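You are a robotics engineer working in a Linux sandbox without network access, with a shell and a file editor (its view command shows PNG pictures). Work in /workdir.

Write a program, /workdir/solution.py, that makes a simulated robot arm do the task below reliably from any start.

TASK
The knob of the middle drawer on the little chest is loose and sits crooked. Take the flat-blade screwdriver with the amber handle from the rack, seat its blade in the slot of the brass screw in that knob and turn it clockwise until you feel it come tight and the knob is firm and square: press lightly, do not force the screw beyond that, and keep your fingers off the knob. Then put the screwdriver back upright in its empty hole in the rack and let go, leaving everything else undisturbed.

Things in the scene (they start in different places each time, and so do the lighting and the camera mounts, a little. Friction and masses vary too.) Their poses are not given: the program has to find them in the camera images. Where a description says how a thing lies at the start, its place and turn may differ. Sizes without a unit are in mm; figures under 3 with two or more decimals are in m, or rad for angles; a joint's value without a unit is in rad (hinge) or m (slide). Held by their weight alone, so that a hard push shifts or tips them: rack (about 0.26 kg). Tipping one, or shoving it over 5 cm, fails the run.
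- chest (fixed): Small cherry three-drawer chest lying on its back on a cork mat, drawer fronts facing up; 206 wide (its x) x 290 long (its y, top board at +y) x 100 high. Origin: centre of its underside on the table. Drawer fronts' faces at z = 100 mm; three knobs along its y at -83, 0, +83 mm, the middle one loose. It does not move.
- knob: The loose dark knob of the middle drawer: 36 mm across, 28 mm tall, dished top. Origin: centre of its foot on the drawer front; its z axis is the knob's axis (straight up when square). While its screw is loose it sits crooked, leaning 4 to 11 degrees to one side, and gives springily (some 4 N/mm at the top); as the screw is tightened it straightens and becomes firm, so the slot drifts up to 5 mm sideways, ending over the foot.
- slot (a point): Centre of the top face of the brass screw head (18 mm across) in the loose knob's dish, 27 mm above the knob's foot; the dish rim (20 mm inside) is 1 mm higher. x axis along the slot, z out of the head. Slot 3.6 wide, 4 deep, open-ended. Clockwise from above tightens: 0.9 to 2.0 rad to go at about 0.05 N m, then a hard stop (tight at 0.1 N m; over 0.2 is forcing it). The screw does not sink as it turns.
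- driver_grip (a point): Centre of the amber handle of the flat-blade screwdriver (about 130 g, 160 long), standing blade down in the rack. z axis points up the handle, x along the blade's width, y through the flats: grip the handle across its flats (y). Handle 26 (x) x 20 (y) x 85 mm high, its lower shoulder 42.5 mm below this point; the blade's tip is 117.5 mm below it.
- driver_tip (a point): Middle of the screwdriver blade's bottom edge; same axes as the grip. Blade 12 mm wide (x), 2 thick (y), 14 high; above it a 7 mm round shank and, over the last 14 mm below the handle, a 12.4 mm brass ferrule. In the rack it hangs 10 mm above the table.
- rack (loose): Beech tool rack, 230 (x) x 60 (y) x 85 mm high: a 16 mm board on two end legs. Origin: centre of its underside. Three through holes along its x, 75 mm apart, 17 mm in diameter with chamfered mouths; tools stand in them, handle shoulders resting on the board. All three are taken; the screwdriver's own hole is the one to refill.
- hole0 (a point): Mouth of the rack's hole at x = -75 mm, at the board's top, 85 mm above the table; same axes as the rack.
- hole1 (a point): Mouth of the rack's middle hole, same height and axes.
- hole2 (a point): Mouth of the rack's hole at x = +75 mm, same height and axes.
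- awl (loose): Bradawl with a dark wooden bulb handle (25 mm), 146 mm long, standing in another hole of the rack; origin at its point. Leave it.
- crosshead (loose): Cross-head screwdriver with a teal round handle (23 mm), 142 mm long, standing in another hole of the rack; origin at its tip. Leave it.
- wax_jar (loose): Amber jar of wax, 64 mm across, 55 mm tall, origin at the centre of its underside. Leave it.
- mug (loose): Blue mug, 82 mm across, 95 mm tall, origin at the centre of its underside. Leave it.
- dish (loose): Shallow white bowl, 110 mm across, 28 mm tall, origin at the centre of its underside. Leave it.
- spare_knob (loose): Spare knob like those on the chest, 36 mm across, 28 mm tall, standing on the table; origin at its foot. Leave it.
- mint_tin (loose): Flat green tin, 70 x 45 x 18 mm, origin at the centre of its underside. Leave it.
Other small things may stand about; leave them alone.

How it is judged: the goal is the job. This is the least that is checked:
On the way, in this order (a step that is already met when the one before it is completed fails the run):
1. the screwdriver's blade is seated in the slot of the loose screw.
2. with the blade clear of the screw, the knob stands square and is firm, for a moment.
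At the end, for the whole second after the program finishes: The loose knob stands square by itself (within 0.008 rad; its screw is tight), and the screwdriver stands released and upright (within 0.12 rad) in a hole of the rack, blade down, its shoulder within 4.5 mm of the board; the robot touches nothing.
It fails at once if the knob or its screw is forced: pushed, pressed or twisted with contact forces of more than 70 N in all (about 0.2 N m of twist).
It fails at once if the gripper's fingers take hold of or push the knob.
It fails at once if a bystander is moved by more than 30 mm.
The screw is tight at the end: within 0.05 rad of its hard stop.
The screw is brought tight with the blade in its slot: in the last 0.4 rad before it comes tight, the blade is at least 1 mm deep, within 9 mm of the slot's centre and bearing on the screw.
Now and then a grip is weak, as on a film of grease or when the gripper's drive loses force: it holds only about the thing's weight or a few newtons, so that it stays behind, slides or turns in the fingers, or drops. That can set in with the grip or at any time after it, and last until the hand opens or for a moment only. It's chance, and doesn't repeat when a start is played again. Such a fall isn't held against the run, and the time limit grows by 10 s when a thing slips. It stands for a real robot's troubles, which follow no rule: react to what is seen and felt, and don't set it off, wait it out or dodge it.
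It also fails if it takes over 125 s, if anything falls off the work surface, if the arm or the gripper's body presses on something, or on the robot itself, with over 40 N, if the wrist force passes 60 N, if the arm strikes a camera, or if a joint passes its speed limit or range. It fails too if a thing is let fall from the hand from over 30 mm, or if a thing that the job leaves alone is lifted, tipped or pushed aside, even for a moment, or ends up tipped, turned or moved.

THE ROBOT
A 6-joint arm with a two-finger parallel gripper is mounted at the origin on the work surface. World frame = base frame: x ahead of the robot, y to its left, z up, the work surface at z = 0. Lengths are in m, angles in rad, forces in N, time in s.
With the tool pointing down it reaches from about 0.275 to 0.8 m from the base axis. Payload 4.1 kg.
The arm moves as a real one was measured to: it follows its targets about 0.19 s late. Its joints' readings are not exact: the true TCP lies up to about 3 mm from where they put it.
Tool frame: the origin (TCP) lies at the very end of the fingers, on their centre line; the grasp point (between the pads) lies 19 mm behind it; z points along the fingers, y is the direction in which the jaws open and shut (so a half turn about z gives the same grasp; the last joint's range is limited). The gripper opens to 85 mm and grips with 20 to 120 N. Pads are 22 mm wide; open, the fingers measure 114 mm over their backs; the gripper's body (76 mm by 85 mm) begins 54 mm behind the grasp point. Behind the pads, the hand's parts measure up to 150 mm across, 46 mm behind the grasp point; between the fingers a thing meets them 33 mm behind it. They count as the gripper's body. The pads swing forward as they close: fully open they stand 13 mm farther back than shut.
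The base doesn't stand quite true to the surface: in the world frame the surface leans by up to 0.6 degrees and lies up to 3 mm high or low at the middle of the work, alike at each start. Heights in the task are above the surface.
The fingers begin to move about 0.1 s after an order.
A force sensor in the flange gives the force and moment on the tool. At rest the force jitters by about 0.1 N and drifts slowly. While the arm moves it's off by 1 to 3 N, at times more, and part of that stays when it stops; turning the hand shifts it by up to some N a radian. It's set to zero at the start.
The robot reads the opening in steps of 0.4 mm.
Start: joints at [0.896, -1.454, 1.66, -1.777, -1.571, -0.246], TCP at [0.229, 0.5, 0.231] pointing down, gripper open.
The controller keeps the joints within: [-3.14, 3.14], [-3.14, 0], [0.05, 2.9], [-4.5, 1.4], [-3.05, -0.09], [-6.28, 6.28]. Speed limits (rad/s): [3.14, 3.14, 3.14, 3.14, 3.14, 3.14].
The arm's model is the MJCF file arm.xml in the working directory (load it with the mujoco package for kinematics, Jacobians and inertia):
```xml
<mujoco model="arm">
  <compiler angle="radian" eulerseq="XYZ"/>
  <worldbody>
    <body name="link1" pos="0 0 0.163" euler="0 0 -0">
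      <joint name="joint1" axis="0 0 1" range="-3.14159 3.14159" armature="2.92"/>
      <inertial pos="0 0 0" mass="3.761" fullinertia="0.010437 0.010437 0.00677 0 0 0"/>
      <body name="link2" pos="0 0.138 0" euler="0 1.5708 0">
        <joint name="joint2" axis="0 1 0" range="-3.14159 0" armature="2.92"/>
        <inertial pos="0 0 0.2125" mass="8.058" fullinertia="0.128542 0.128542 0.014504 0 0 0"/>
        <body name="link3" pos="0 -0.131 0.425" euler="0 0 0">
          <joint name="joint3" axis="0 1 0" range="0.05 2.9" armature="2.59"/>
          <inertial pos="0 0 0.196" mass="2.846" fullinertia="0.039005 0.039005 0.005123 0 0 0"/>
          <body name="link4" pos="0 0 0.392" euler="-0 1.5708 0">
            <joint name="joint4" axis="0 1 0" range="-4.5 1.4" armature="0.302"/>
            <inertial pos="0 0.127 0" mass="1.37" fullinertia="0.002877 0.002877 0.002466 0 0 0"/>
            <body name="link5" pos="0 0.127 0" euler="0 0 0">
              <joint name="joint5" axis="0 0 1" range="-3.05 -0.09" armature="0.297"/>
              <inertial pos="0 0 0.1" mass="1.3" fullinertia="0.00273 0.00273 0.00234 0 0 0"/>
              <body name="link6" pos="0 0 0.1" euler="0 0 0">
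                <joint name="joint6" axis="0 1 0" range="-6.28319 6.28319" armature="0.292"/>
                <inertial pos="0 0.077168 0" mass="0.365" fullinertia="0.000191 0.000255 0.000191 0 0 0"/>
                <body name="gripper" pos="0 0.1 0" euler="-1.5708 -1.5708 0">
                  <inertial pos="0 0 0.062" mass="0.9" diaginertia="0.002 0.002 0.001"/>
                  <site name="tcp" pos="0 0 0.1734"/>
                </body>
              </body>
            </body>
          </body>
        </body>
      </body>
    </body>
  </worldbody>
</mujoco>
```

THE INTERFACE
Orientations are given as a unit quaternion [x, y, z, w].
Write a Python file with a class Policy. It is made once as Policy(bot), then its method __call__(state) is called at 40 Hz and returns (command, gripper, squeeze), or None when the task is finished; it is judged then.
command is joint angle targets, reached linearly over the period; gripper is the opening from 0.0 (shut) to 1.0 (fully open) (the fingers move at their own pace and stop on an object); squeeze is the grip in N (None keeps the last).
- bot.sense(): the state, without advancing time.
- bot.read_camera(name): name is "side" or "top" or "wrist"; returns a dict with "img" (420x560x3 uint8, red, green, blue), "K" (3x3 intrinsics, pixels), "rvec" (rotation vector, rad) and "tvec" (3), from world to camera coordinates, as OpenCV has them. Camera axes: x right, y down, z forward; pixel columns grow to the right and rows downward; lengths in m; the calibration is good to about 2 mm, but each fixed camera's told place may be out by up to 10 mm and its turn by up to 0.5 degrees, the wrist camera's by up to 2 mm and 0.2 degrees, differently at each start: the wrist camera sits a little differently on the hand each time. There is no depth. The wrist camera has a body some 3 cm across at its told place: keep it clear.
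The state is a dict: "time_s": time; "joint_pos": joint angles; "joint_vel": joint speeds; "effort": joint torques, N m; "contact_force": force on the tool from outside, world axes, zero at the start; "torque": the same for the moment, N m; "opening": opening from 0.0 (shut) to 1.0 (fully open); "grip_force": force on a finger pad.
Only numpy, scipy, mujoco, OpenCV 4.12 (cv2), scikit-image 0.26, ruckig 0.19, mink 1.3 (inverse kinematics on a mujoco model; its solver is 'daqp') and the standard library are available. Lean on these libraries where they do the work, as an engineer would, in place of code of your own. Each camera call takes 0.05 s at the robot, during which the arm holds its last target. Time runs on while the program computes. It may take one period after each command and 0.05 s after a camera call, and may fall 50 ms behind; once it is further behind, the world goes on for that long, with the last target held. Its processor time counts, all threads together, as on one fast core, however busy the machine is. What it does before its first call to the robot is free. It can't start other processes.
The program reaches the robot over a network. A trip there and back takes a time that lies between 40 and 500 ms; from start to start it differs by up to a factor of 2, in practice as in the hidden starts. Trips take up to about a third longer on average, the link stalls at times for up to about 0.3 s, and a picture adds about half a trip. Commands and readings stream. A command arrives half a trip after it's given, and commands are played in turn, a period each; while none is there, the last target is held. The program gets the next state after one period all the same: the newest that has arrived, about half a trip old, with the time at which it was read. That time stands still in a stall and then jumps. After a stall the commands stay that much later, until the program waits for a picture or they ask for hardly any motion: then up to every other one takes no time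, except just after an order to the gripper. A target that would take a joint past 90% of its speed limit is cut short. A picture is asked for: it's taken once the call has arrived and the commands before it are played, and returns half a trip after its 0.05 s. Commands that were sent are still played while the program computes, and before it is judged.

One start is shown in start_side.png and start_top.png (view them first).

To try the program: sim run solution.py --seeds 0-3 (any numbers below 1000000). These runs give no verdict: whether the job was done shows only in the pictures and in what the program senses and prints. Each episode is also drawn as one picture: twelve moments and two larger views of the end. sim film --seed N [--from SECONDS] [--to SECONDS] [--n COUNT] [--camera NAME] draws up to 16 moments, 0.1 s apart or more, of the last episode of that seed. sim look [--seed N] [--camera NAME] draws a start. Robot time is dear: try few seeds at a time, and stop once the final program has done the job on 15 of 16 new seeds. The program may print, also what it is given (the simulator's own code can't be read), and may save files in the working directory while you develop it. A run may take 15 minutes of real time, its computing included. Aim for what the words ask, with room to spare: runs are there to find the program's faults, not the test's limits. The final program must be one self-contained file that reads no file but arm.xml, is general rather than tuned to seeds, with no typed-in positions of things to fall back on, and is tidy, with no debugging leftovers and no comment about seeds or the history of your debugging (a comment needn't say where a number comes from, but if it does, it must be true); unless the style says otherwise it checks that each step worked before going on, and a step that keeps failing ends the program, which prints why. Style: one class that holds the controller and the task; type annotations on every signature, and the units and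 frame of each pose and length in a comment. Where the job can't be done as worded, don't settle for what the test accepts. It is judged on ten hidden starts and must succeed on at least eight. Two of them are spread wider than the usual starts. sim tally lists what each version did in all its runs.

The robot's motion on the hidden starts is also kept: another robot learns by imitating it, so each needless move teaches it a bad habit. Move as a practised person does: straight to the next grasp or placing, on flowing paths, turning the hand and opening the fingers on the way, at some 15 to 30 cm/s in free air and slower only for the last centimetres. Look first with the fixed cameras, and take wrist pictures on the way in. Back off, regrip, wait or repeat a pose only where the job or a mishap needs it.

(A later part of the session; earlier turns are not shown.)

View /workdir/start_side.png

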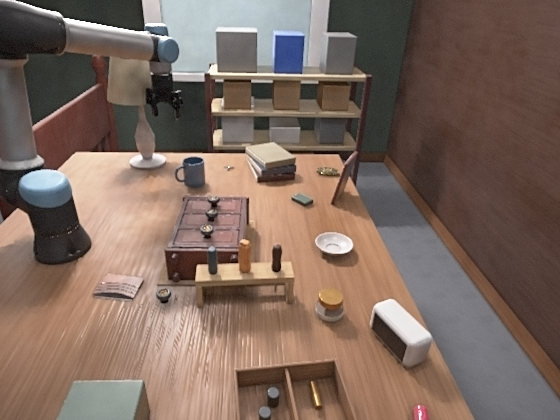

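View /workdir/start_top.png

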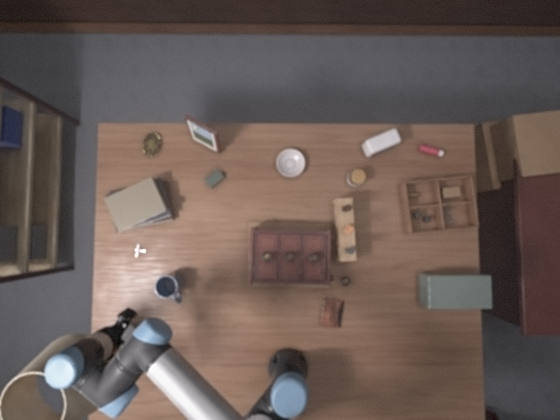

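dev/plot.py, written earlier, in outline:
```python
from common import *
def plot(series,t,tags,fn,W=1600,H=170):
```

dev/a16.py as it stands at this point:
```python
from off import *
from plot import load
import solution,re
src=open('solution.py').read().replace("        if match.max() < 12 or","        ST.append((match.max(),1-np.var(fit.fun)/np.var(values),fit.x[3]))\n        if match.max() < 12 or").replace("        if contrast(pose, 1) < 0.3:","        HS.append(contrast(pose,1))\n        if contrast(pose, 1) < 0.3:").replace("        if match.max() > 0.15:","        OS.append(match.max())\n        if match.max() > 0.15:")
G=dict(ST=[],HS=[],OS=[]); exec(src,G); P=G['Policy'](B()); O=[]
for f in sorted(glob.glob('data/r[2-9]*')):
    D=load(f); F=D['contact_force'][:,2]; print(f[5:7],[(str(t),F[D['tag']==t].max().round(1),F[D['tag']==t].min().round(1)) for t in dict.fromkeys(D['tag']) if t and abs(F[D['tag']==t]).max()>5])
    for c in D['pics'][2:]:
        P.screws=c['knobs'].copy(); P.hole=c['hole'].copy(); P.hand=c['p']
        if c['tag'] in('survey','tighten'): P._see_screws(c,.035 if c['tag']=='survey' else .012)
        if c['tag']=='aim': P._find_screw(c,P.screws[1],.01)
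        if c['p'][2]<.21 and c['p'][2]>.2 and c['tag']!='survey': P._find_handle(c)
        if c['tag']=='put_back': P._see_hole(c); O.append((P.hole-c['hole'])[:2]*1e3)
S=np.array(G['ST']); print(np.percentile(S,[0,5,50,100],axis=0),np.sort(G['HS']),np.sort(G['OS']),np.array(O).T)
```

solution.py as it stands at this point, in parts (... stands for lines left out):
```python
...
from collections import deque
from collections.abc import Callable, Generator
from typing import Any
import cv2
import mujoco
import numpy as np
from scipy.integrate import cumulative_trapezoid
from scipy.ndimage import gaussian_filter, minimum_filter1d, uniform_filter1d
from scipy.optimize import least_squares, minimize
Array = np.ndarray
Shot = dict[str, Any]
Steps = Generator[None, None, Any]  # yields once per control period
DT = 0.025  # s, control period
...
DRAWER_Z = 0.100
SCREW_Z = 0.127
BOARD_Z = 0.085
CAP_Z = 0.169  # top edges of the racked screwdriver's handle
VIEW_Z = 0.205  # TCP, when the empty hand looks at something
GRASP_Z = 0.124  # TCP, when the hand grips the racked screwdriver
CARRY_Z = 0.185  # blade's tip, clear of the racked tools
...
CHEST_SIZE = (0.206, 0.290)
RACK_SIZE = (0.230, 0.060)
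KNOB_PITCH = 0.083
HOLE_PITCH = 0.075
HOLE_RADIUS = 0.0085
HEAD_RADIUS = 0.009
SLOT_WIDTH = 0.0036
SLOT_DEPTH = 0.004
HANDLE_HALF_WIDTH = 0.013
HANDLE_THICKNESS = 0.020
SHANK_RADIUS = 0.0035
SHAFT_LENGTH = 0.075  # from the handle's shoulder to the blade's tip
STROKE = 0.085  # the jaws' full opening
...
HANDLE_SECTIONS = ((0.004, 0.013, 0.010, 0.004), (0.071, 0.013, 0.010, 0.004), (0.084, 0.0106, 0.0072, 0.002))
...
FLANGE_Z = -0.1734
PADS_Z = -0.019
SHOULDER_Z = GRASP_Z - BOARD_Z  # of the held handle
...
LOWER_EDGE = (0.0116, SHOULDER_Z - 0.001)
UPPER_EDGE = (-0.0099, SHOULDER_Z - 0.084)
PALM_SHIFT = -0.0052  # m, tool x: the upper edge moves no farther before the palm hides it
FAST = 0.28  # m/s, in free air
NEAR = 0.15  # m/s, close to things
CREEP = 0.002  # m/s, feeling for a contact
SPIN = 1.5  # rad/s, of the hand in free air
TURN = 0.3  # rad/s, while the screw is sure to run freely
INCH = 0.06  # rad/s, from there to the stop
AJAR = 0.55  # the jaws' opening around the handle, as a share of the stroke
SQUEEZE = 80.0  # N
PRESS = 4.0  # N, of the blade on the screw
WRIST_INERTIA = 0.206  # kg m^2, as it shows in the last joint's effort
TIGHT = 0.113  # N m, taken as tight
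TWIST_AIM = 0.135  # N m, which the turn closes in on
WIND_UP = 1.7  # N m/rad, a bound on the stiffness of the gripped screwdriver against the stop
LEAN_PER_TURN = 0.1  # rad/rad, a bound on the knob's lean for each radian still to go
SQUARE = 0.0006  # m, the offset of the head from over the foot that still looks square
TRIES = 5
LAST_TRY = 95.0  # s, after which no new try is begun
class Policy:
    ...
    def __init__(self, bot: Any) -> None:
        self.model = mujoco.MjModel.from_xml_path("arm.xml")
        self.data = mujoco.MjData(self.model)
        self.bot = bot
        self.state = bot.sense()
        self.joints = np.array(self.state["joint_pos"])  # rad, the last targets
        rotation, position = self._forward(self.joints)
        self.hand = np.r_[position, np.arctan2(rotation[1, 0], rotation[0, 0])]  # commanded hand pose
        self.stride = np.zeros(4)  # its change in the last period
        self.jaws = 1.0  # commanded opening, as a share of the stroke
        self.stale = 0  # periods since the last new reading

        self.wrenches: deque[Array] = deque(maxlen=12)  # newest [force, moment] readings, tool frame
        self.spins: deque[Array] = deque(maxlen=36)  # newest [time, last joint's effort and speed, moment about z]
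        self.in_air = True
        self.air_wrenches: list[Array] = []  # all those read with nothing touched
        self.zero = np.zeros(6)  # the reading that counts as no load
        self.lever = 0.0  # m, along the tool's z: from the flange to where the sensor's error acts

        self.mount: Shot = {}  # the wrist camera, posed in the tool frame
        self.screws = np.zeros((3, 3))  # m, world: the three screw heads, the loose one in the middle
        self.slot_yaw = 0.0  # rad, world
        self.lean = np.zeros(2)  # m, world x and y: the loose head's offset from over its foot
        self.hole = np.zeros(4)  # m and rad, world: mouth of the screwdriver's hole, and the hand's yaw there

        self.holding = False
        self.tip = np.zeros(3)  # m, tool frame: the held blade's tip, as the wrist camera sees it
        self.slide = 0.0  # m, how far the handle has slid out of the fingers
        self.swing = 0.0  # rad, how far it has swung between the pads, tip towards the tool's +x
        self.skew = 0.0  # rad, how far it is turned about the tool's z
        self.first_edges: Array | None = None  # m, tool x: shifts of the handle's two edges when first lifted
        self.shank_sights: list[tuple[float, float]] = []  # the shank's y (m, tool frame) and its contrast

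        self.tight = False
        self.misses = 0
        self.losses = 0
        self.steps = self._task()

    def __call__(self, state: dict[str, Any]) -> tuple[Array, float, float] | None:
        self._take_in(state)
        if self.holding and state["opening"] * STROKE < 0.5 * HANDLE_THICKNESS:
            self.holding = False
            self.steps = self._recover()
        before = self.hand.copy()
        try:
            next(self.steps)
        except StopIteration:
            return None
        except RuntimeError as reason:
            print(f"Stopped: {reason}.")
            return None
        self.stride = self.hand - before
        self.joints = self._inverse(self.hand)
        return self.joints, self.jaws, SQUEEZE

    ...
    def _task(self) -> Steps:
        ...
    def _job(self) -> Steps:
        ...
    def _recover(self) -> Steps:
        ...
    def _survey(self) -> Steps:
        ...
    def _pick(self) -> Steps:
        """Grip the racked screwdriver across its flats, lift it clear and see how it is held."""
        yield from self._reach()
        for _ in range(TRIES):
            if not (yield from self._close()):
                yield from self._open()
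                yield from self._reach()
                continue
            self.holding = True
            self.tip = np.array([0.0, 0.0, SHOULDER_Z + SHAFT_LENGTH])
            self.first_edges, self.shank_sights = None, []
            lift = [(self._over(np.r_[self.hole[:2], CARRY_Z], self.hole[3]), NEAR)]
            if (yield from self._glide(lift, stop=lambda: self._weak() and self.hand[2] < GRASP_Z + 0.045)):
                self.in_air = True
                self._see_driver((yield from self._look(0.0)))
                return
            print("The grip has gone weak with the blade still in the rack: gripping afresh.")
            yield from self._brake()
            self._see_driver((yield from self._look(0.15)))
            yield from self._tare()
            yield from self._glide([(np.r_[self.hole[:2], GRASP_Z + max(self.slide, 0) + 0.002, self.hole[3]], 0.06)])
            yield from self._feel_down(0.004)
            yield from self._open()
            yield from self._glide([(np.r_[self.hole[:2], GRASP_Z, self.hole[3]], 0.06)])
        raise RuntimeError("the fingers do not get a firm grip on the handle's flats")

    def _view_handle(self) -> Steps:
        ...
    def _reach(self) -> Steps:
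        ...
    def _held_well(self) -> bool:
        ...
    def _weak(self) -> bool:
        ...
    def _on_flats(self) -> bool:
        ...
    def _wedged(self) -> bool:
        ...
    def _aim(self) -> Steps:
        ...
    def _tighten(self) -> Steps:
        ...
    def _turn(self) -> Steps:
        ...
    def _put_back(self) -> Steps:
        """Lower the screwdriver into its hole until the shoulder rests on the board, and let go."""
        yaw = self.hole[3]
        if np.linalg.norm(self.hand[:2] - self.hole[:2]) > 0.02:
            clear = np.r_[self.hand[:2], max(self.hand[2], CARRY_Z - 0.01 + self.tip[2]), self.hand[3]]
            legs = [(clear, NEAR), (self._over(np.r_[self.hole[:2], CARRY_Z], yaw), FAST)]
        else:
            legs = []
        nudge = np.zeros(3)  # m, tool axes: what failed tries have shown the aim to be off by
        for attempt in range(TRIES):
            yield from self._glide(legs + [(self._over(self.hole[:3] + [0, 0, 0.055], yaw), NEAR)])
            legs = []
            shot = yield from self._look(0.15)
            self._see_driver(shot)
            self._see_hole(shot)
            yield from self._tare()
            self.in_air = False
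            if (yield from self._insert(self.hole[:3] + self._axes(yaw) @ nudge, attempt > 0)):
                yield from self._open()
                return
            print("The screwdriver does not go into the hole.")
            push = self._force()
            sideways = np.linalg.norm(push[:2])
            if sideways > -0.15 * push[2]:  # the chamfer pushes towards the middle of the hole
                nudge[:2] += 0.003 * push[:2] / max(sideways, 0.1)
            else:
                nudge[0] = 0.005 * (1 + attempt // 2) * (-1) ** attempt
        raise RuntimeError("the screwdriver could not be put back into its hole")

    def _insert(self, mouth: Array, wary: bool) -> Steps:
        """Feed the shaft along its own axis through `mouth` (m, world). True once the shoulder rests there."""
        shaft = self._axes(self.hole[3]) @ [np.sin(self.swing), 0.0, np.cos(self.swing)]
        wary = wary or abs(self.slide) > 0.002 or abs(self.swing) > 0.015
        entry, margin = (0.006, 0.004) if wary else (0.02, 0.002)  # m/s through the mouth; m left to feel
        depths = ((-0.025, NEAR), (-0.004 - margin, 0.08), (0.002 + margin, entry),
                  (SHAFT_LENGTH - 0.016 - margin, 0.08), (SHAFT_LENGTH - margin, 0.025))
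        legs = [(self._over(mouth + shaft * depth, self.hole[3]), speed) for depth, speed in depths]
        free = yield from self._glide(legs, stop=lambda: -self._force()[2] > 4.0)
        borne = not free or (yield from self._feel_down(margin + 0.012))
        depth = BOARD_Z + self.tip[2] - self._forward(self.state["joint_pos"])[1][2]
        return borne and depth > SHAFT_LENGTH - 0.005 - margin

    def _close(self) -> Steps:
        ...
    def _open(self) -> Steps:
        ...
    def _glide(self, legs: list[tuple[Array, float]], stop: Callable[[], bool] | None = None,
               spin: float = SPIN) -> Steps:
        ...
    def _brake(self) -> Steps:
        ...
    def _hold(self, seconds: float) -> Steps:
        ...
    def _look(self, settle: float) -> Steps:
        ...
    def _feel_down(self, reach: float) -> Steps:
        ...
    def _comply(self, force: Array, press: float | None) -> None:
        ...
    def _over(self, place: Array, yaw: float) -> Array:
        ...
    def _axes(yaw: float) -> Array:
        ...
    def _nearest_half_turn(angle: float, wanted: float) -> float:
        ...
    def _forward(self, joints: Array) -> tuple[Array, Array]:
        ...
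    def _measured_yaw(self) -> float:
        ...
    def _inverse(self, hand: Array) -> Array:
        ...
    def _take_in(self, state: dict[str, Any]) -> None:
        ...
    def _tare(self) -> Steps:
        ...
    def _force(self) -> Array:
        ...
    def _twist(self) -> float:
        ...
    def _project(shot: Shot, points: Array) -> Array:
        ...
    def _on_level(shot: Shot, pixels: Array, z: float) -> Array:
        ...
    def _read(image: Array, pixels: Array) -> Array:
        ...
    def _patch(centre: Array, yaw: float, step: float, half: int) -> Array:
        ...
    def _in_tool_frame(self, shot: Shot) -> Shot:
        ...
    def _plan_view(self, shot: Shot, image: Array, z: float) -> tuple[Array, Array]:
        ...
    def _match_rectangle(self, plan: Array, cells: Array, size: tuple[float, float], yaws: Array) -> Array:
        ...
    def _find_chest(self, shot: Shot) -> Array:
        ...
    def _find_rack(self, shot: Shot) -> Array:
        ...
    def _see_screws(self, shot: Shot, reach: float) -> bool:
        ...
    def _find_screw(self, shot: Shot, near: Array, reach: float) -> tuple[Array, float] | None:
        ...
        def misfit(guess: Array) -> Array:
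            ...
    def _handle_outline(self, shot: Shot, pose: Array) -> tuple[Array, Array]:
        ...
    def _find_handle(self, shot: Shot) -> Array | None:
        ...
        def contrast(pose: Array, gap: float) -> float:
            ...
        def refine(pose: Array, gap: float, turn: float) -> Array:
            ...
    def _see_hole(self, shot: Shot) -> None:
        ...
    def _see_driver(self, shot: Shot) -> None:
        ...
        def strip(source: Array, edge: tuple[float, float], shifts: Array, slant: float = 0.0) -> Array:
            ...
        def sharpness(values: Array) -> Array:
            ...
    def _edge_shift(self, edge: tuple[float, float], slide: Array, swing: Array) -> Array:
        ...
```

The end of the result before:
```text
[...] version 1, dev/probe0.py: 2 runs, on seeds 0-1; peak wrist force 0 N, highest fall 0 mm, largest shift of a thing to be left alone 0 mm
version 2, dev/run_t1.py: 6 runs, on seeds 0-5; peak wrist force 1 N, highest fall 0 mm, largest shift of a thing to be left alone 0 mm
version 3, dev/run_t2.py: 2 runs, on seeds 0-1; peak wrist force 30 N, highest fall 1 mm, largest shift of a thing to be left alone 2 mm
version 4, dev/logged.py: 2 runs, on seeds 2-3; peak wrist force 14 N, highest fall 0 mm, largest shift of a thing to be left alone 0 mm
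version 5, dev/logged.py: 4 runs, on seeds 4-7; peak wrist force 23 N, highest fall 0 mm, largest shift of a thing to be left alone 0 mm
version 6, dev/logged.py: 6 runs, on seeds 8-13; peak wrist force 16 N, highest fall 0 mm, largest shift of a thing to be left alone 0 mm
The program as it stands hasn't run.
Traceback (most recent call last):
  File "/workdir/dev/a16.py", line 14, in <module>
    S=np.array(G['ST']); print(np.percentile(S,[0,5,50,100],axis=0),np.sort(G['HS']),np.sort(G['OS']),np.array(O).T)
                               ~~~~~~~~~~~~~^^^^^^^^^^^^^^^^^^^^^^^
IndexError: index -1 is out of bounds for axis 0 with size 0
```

```bash
cd /workdir/dev; sed -i "s/        P.screws=c\['knobs'\]/        c['tag']=D['tag'][c['i']-1]; P.screws=c['knobs']/; s/ print(f\[5:7\],.*$//" a16.py; cat >> a16.py <<'E'
R=[]
for f in sorted(glob.glob('data/r[2-9]*')):
    D=load(f)
    for c in D['pics'][2:]:
        if D['tag'][c['i']-1]=='pick' and c['p'][2]>.29:
            P=pol(); P.tip=np.array([0,0,.114]); P._see_driver(c); R.append(P.first_edges*1e3)
print(np.array(R).T)
E
python a16.py
```

```text
[[36.6573  0.7966  0.9794]
 [40.8177  0.8671  0.9953]
 [54.6015  0.931   1.0182]
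 [67.8164  0.9724  1.0507]] [0.4857 0.5185 0.5248 0.5318 0.5578 0.5662 0.5677 0.5698 0.571  0.5716 0.5768 0.5855 0.5869 0.5963 0.6138 0.615  0.6182 0.623  0.6329 0.6866 0.6887 0.6895] [0.3261 0.3308 0.3855 0.4337 0.4495 0.4569 0.4618 0.5019 0.5035 0.5446 0.5859 0.5894 0.5979 0.6037 0.6062 0.6198] [[ 0.259  -0.0029  0.4668  0.1144  0.1953  0.      0.3418 -0.0461  0.0682  0.3423 -0.0468  0.4148  0.7156  0.8036  0.9753  0.4488]
 [ 1.2791  1.118   0.638   0.3571  0.2     0.      0.7129  0.6357  0.4953  0.8149  1.3742  0.3059  0.5188  0.4271  1.001   0.6508]]
[[-0.15   -0.45   -0.15    0.     -0.8    -0.2    -0.1    -0.5     0.6    -0.35    0.      0.2    -0.35  ]
 [ 0.8024 -1.418   0.5797  0.      0.3623  0.7073  0.1298  0.8041  1.3428  0.0021  0.     -0.0652 -0.0948]]
```

```bash
cd /workdir; cat > dev/inj.py <<'E'

_Logged=Policy
class Policy(_Logged):
    def __init__(s,bot):
        s._n=dict(t=0,i=0); s._wk=0; s._left=0; s._mode=None; super().__init__(bot)
    def _tighten(s):
        s._n['t']+=1
        if MODE=='A' and s._n['t']==1: s.screws[1]+=s._axes(s.hand[3])[:,1]*.0017
        yield from super()._tighten()
    def _insert(s,mouth,wary):
        if MODE=='A': mouth=mouth+s._axes(s.hole[3])[:,0]*.0055; wary=True
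        return (yield from super()._insert(mouth,wary))
    def __call__(s,st):
        if MODE=='B' and s._left==1: st=dict(st,opening=19/85,grip_force=78.)
        r=super().__call__(st)
        if r is None: return r
        q,g,f=r; tag=s._tag()
        if s._wk==0 and ((MODE=='A' and tag=='turn' and s._n['t']==2) or (MODE=='B' and tag=='aim')): s._wk=1
        if s._wk==1:
            if g>0: s._wk=2
            else: f=20.
        if MODE=='B':
            if s._left==0 and s.holding: s._left=1
            if s._left==1:
                if s.hand[2]>.2: s._left=2
                else: g=.29
        return q,g,f
E
for m in A B; do (cat solution.py; sed "s/RUN_/i${m}_/" dev/wrap.py; cat dev/inj.py; echo "MODE='$m'") > dev/inj_$m.py; done; sim run dev/inj_A.py --seeds 14; sim run dev/inj_B.py --seeds 15
```

```text
seed 14: ran (73.71 s, 0.25 s of it while the program computed)
  peaks (forces smoothed over 0.04 s; joint_speed as a share of its limit): {'wrist_N': 33.19, 'joint_speed': 0.48}
  printed:
      lean True 3.00 mm slot 2.442
      drv t9.7 slide 0.0 swing 0.000 skew -0.000 y 0.30 (0.30 0.35) ref [ 0.3   -0.524] open 19.0 grip 78
      drv t12.7 slide 0.0 swing 0.000 skew -0.000 y 0.25 (-0.10 0.13) ref [ 0.3   -0.524] open 19.0 grip 78
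    The blade has missed the slot.
      drv t22.2 slide 0.0 swing 0.000 skew -0.000 y 0.31 (0.50 0.22) ref [ 0.3   -0.524] open 19.0 grip 78
      lean True 2.99 mm slot 2.452
    The screw is not tight yet.
      drv t25.2 slide 0.0 swing 0.000 skew -0.000 y 0.28 (-0.10 0.14) ref [ 0.3   -0.524] open 19.0 grip 78
      drv t46.5 slide 0.0 swing 0.000 skew -0.000 y 0.32 (0.50 0.23) ref [ 0.3   -0.524] open 19.0 grip 78
      lean True 0.20 mm slot 1.156
      drv t49.1 slide 0.0 swing 0.000 skew -0.000 y 0.34 (0.40 0.26) ref [ 0.3   -0.524] open 19.0 grip 78
    The screwdriver does not go into the hole.
      drv t53.4 slide 0.0 swing 0.000 skew -0.000 y 0.35 (0.40 0.28) ref [ 0.3   -0.524] open 19.0 grip 78
    The screwdriver does not go into the hole.
      drv t57.9 slide 0.0 swing 0.000 skew -0.000 y 0.36 (0.40 0.27) ref [ 0.3   -0.524] open 19.0 grip 78
    The screwdriver does not go into the hole.
      drv t64.4 slide 0.0 swing 0.000 skew -0.000 y 0.36 (0.40 0.26) ref [ 0.3   -0.524] open 19.0 grip 78
    The screwdriver does not go into the hole.
      drv t68.7 slide 0.0 swing 0.000 skew -0.000 y 0.36 (0.30 0.28) ref [ 0.3   -0.524] open 19.0 grip 78
    The screwdriver does not go into the hole.
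    Stopped: the screwdriver could not be put back into its hole.
      peak twist 0.124 fz 11.5 lat 4.8
      insert fz 3.9 lat 0.8
    id 1799221482622778524
seed 14 drawn, picture: /workdir/pics/film_23_14.png
1 run
seed 15: ran (49.02 s, 0.25 s of it while the program computed)
  peaks (forces smoothed over 0.04 s; joint_speed as a share of its limit): {'wrist_N': 11.27, 'joint_speed': 0.41}
  printed:
      lean True 3.18 mm slot 1.953
    The screwdriver has slipped out of the fingers.
      drv t14.5 slide 0.0 swing 0.000 skew -0.000 y -1.20 (-1.20 0.38) ref [ 0.2    -0.0652] open 19.0 grip 78
      drv t17.7 slide 0.0 swing 0.000 skew -0.000 y -1.19 (-1.10 0.13) ref [ 0.2    -0.0652] open 19.0 grip 78
      drv t37.1 slide 0.0 swing 0.000 skew -0.000 y -1.17 (-1.10 0.22) ref [ 0.2    -0.0652] open 19.0 grip 78
      lean True 0.08 mm slot 0.571
      drv t40.5 slide 0.0 swing 0.000 skew -0.000 y -1.18 (-1.20 0.26) ref [ 0.2    -0.0652] open 19.0 grip 78
    Done: the knob is tight and square, and the screwdriver stands in the rack.
      peak twist 0.133 fz 10.3 lat 3.8
      insert fz 0.9 lat 0.0
    id 1799221646277024379
seed 15 drawn, picture: /workdir/pics/film_24_15.png
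1 run
```

```bash
cd /workdir/dev; cat > a17.py <<'E'
from plot import *
O=[]
for n in('iA','iB'):
    D=load(sorted(glob.glob(f'../data/{n}*'))[-1]); X=np.array(D['ex']); t=np.arange(len(X))/40
    O.append(plot([('grip',D['grip_force']),('open',(D['opening']*85).clip(0,30)),('z',D['m'][:,2]),('F',X[:,:3].clip(-25,8))],t,D['tag'],'',H=150))
    if n=='iA':
        tg=D['tag']; 
        for i in np.nonzero((tg[:-1]=='insert')&(tg[1:]!='insert'))[0]: print(i,D['m'][i],[X[j,:3].round(1) for j in range(i+1,i+30,6)])
        print([c['hole'] for c in D['pics'][-6:]])
cv2.imwrite('../m.png',np.vstack(O))
E
python a17.py
```

View /workdir/m.png

```text
1850 [ 0.7016 -0.1737  0.199   0.1092] [array([-0.8, -0.6, -4.4]), array([-1.8, -1.2, -9.1]), array([ -2.6,  -1.5, -12.9]), array([ -3.6,  -2.1, -17. ]), array([ -3.5,  -1.9, -16.5])]
2000 [ 0.6993 -0.1719  0.1988  0.1092] [array([-0.6, -0.5, -4.5]), array([-0.9, -0.7, -6.2]), array([ -1.7,  -1.1, -10.1]), array([ -2.7,  -1.7, -14.9]), array([-1.5,  0.3, -1.1])]
2219 [ 0.6974 -0.1697  0.1386  0.1092] [array([-0.3, -0.3, -3.6]), array([ -3.4,  -2.1, -16.4]), array([ -8.1,  -4.2, -35.2]), array([-0.1,  0.8, -0.4]), array([-0. ,  0.8, -0.3])]
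2386 [ 0.7128 -0.1669  0.1993  0.1092] [array([-0.9, -0.7, -4.7]), array([ -2.5,  -1.7, -12. ]), array([ -3.7,  -2.4, -16.7]), array([ -4.9,  -3.2, -22. ]), array([ -6. ,  -3.9, -26.8])]
Traceback (most recent call last):
  File "/workdir/dev/a17.py", line 8, in <module>
    for i in np.nonzero((tg[:-1]=='insert')&(tg[1:]!='insert'))[0]: print(i,D['m'][i],[X[j,:3].round(1) for j in range(i+1,i+30,6)])
                                                                                       ~^^^^^^
IndexError: index 2538 is out of bounds for axis 0 with size 2533
```

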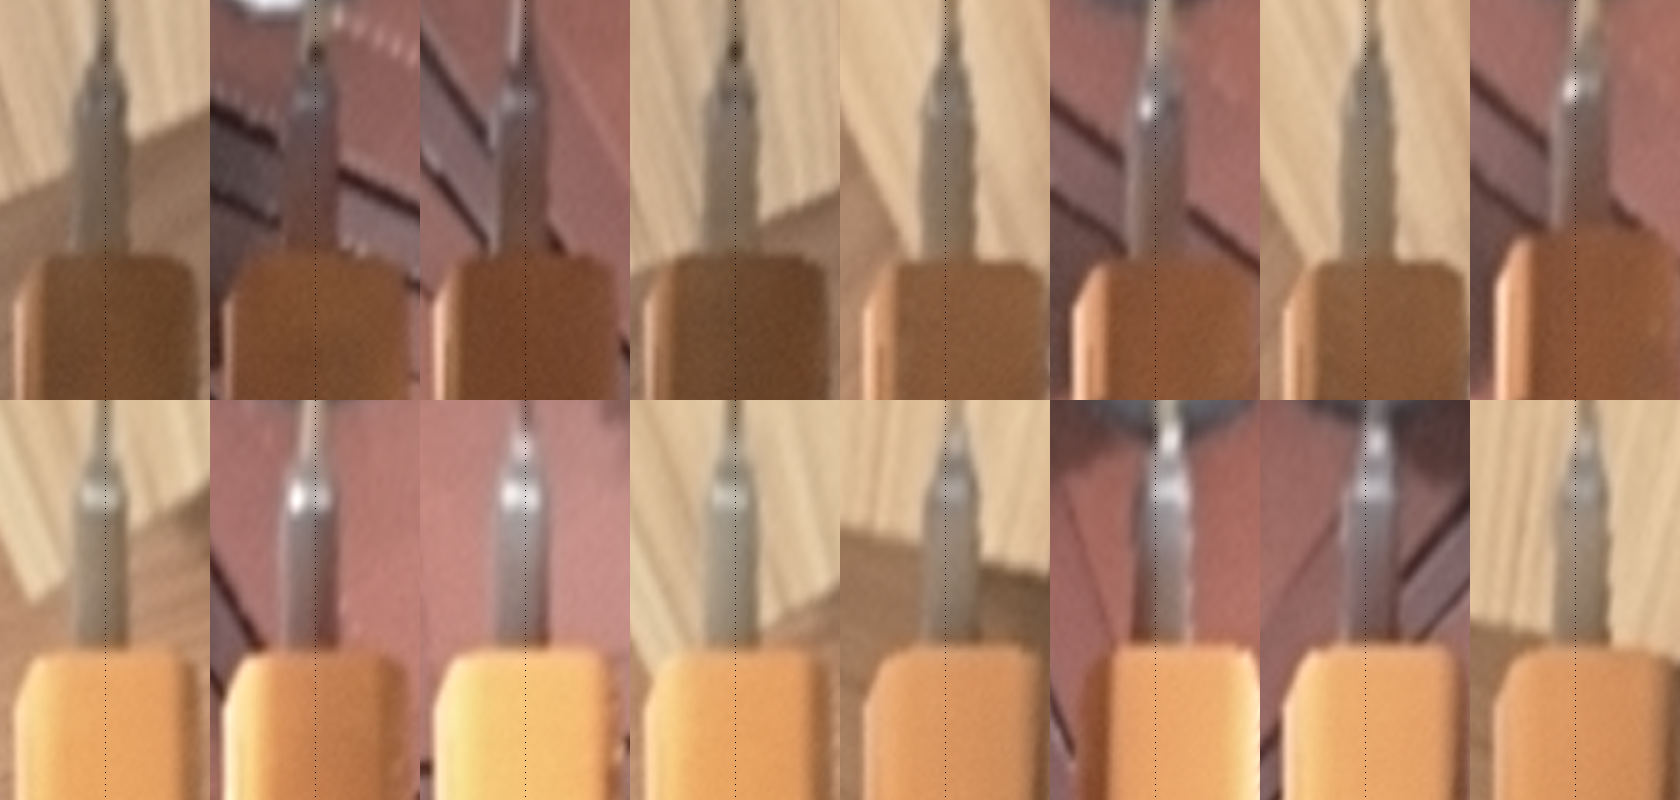

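```bash
cd /workdir; python - <<'E'
s=open('solution.py').read()
def rep(a,b):
    global s
    assert s.count(a)==1,(s.count(a),a); s=s.replace(a,b)
def between(a,b,new):
    global s
    i=s.index(a); j=s.index(b,i); s=s[:i]+new+s[j:]
between("        nudge = np.zeros(3)","            yield from self._glide(legs + [","        for nudge in (0.0, -0.003, 0.003, -0.006, 0.006):  # m, along the blade's width, where its place is least sure\n")
rep("self.hole[:3] + self._axes(yaw) @ nudge, attempt > 0","self.hole[:3] + nudge * self._axes(yaw)[:, 0]")
between("            push = self._force()","        raise RuntimeError(\"the screwdriver could not","            self.wary = True\n")
rep("def _insert(self, mouth: Array, wary: bool)","def _insert(self, mouth: Array)")
rep("wary = wary or abs","wary = self.wary or abs")
rep("(0.006, 0.004) if wary else (0.02, 0.002)","(0.005, 0.004) if wary else (0.012, 0.002)")
rep("(SHAFT_LENGTH - margin, 0.025))","(SHAFT_LENGTH - margin, 2 * entry))")
rep("        self.holding = False\n        self.tip","        self.holding = False\n        self.wary = False  # whether something has gone amiss since the screwdriver was picked up\n        self.tip")
rep("            self.holding = True\n","            self.holding, self.wary = True, False\n")
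rep("        before = self.hand.copy()\n","        self.wary = self.wary or self._weak()\n        before = self.hand.copy()\n")
open('solution.py','w').write(s)
s=open('dev/inj.py').read()
rep("mouth,wary):","mouth):"); rep("*.0055; wary=True","*.0045; s.wary=True"); rep("(mouth,wary))","(mouth))")
rep("        r=super().__call__(st)","        if s._wk==1: st=dict(st,grip_force=20.)\n        r=super().__call__(st)")
rep("if MODE=='A' and s._n['t']==1:","if 0:"); rep("s._n['t']==2","s._n['t']==1"); rep("        if MODE=='B':\n","        if 0:\n")
open('dev/inj.py','w').write(s)
E
for m in A B; do (cat solution.py; sed "s/RUN_/i${m}_/" dev/wrap.py; cat dev/inj.py; echo "MODE='$m'") > dev/inj_$m.py; done; sim run dev/inj_A.py --seeds 16; sim run dev/inj_B.py --seeds 17; cd dev; sed -i "/    if n=='iA':/,/^        print(\[c/d" a17.py; python a17.py
```

View /workdir/m.png

```text
seed 16: ran (53.44 s, 0.27 s of it while the program computed)
  peaks (forces smoothed over 0.04 s; joint_speed as a share of its limit): {'wrist_N': 7.3, 'joint_speed': 0.47}
  printed:
      lean True 3.04 mm slot 2.103
      drv t9.2 slide 0.0 swing 0.000 skew -0.000 y -0.70 (-0.70 0.42) ref [-0.45   -0.8492] open 19.0 grip 78
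      drv t11.5 slide 0.0 swing 0.000 skew -0.000 y -0.75 (-1.20 0.13) ref [-0.45   -0.8492] open 19.0 grip 78
    The grip has gone weak: gripping afresh while the screwdriver stands in the slot.
      drv t31.6 slide 3.0 swing 0.004 skew -0.000 y -0.66 (-0.30 0.21) ref [-0.45   -0.8492] open 19.0 grip 78
      lean True 0.14 mm slot 0.784
      drv t34.0 slide 7.1 swing 0.002 skew -0.000 y -0.57 (-0.20 0.25) ref [-0.45   -0.8492] open 19.0 grip 83
    The screwdriver does not go into the hole.
      drv t39.4 slide 7.1 swing 0.002 skew -0.000 y -0.50 (-0.20 0.25) ref [-0.45   -0.8492] open 19.0 grip 83
    Done: the knob is tight and square, and the screwdriver stands in the rack.
      peak twist 0.129 fz 8.9 lat 3.8
      insert fz 3.6 lat 0.9
    id 1799221794780008274
seed 16 drawn, picture: /workdir/pics/film_25_16.png
1 run
seed 17: ran (59.73 s, 0.28 s of it while the program computed)
  peaks (forces smoothed over 0.04 s; joint_speed as a share of its limit): {'wrist_N': 8.65, 'joint_speed': 0.47}
  printed:
      lean True 4.48 mm slot 2.575
      drv t9.5 slide 0.0 swing 0.000 skew -0.000 y -0.40 (-0.40 0.61) ref [-0.1    -0.8535] open 19.0 grip 78
      drv t10.5 slide 0.0 swing 0.000 skew -0.000 y -0.40 (-0.40 0.57) ref [-0.1    -0.8535] open 19.0 grip 20
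    The grip is weak or has slipped: taking a fresh one in the rack.
      drv t11.8 slide 0.0 swing 0.000 skew -0.000 y -0.40 (-0.40 0.44) ref [-0.1    -0.8535] open 19.0 grip 20
      drv t25.7 slide 0.0 swing 0.000 skew -0.000 y -0.20 (-0.20 0.59) ref [-0.1    -0.9873] open 19.0 grip 78
      drv t28.5 slide 0.0 swing 0.000 skew -0.000 y -0.17 (-0.10 0.41) ref [-0.1    -0.9873] open 19.0 grip 78
      drv t48.2 slide 0.0 swing 0.000 skew -0.000 y -0.15 (-0.10 0.50) ref [-0.1    -0.9873] open 19.0 grip 78
      lean True 0.12 mm slot 0.824
      drv t51.2 slide 0.0 swing 0.000 skew -0.000 y -0.14 (-0.10 0.44) ref [-0.1    -0.9873] open 19.0 grip 78
    Done: the knob is tight and square, and the screwdriver stands in the rack.
      peak twist 0.134 fz 8.2 lat 1.7
      insert fz 0.8 lat 0.1
    id 1799221923977389878
seed 17 drawn, picture: /workdir/pics/film_26_17.png
1 run
```

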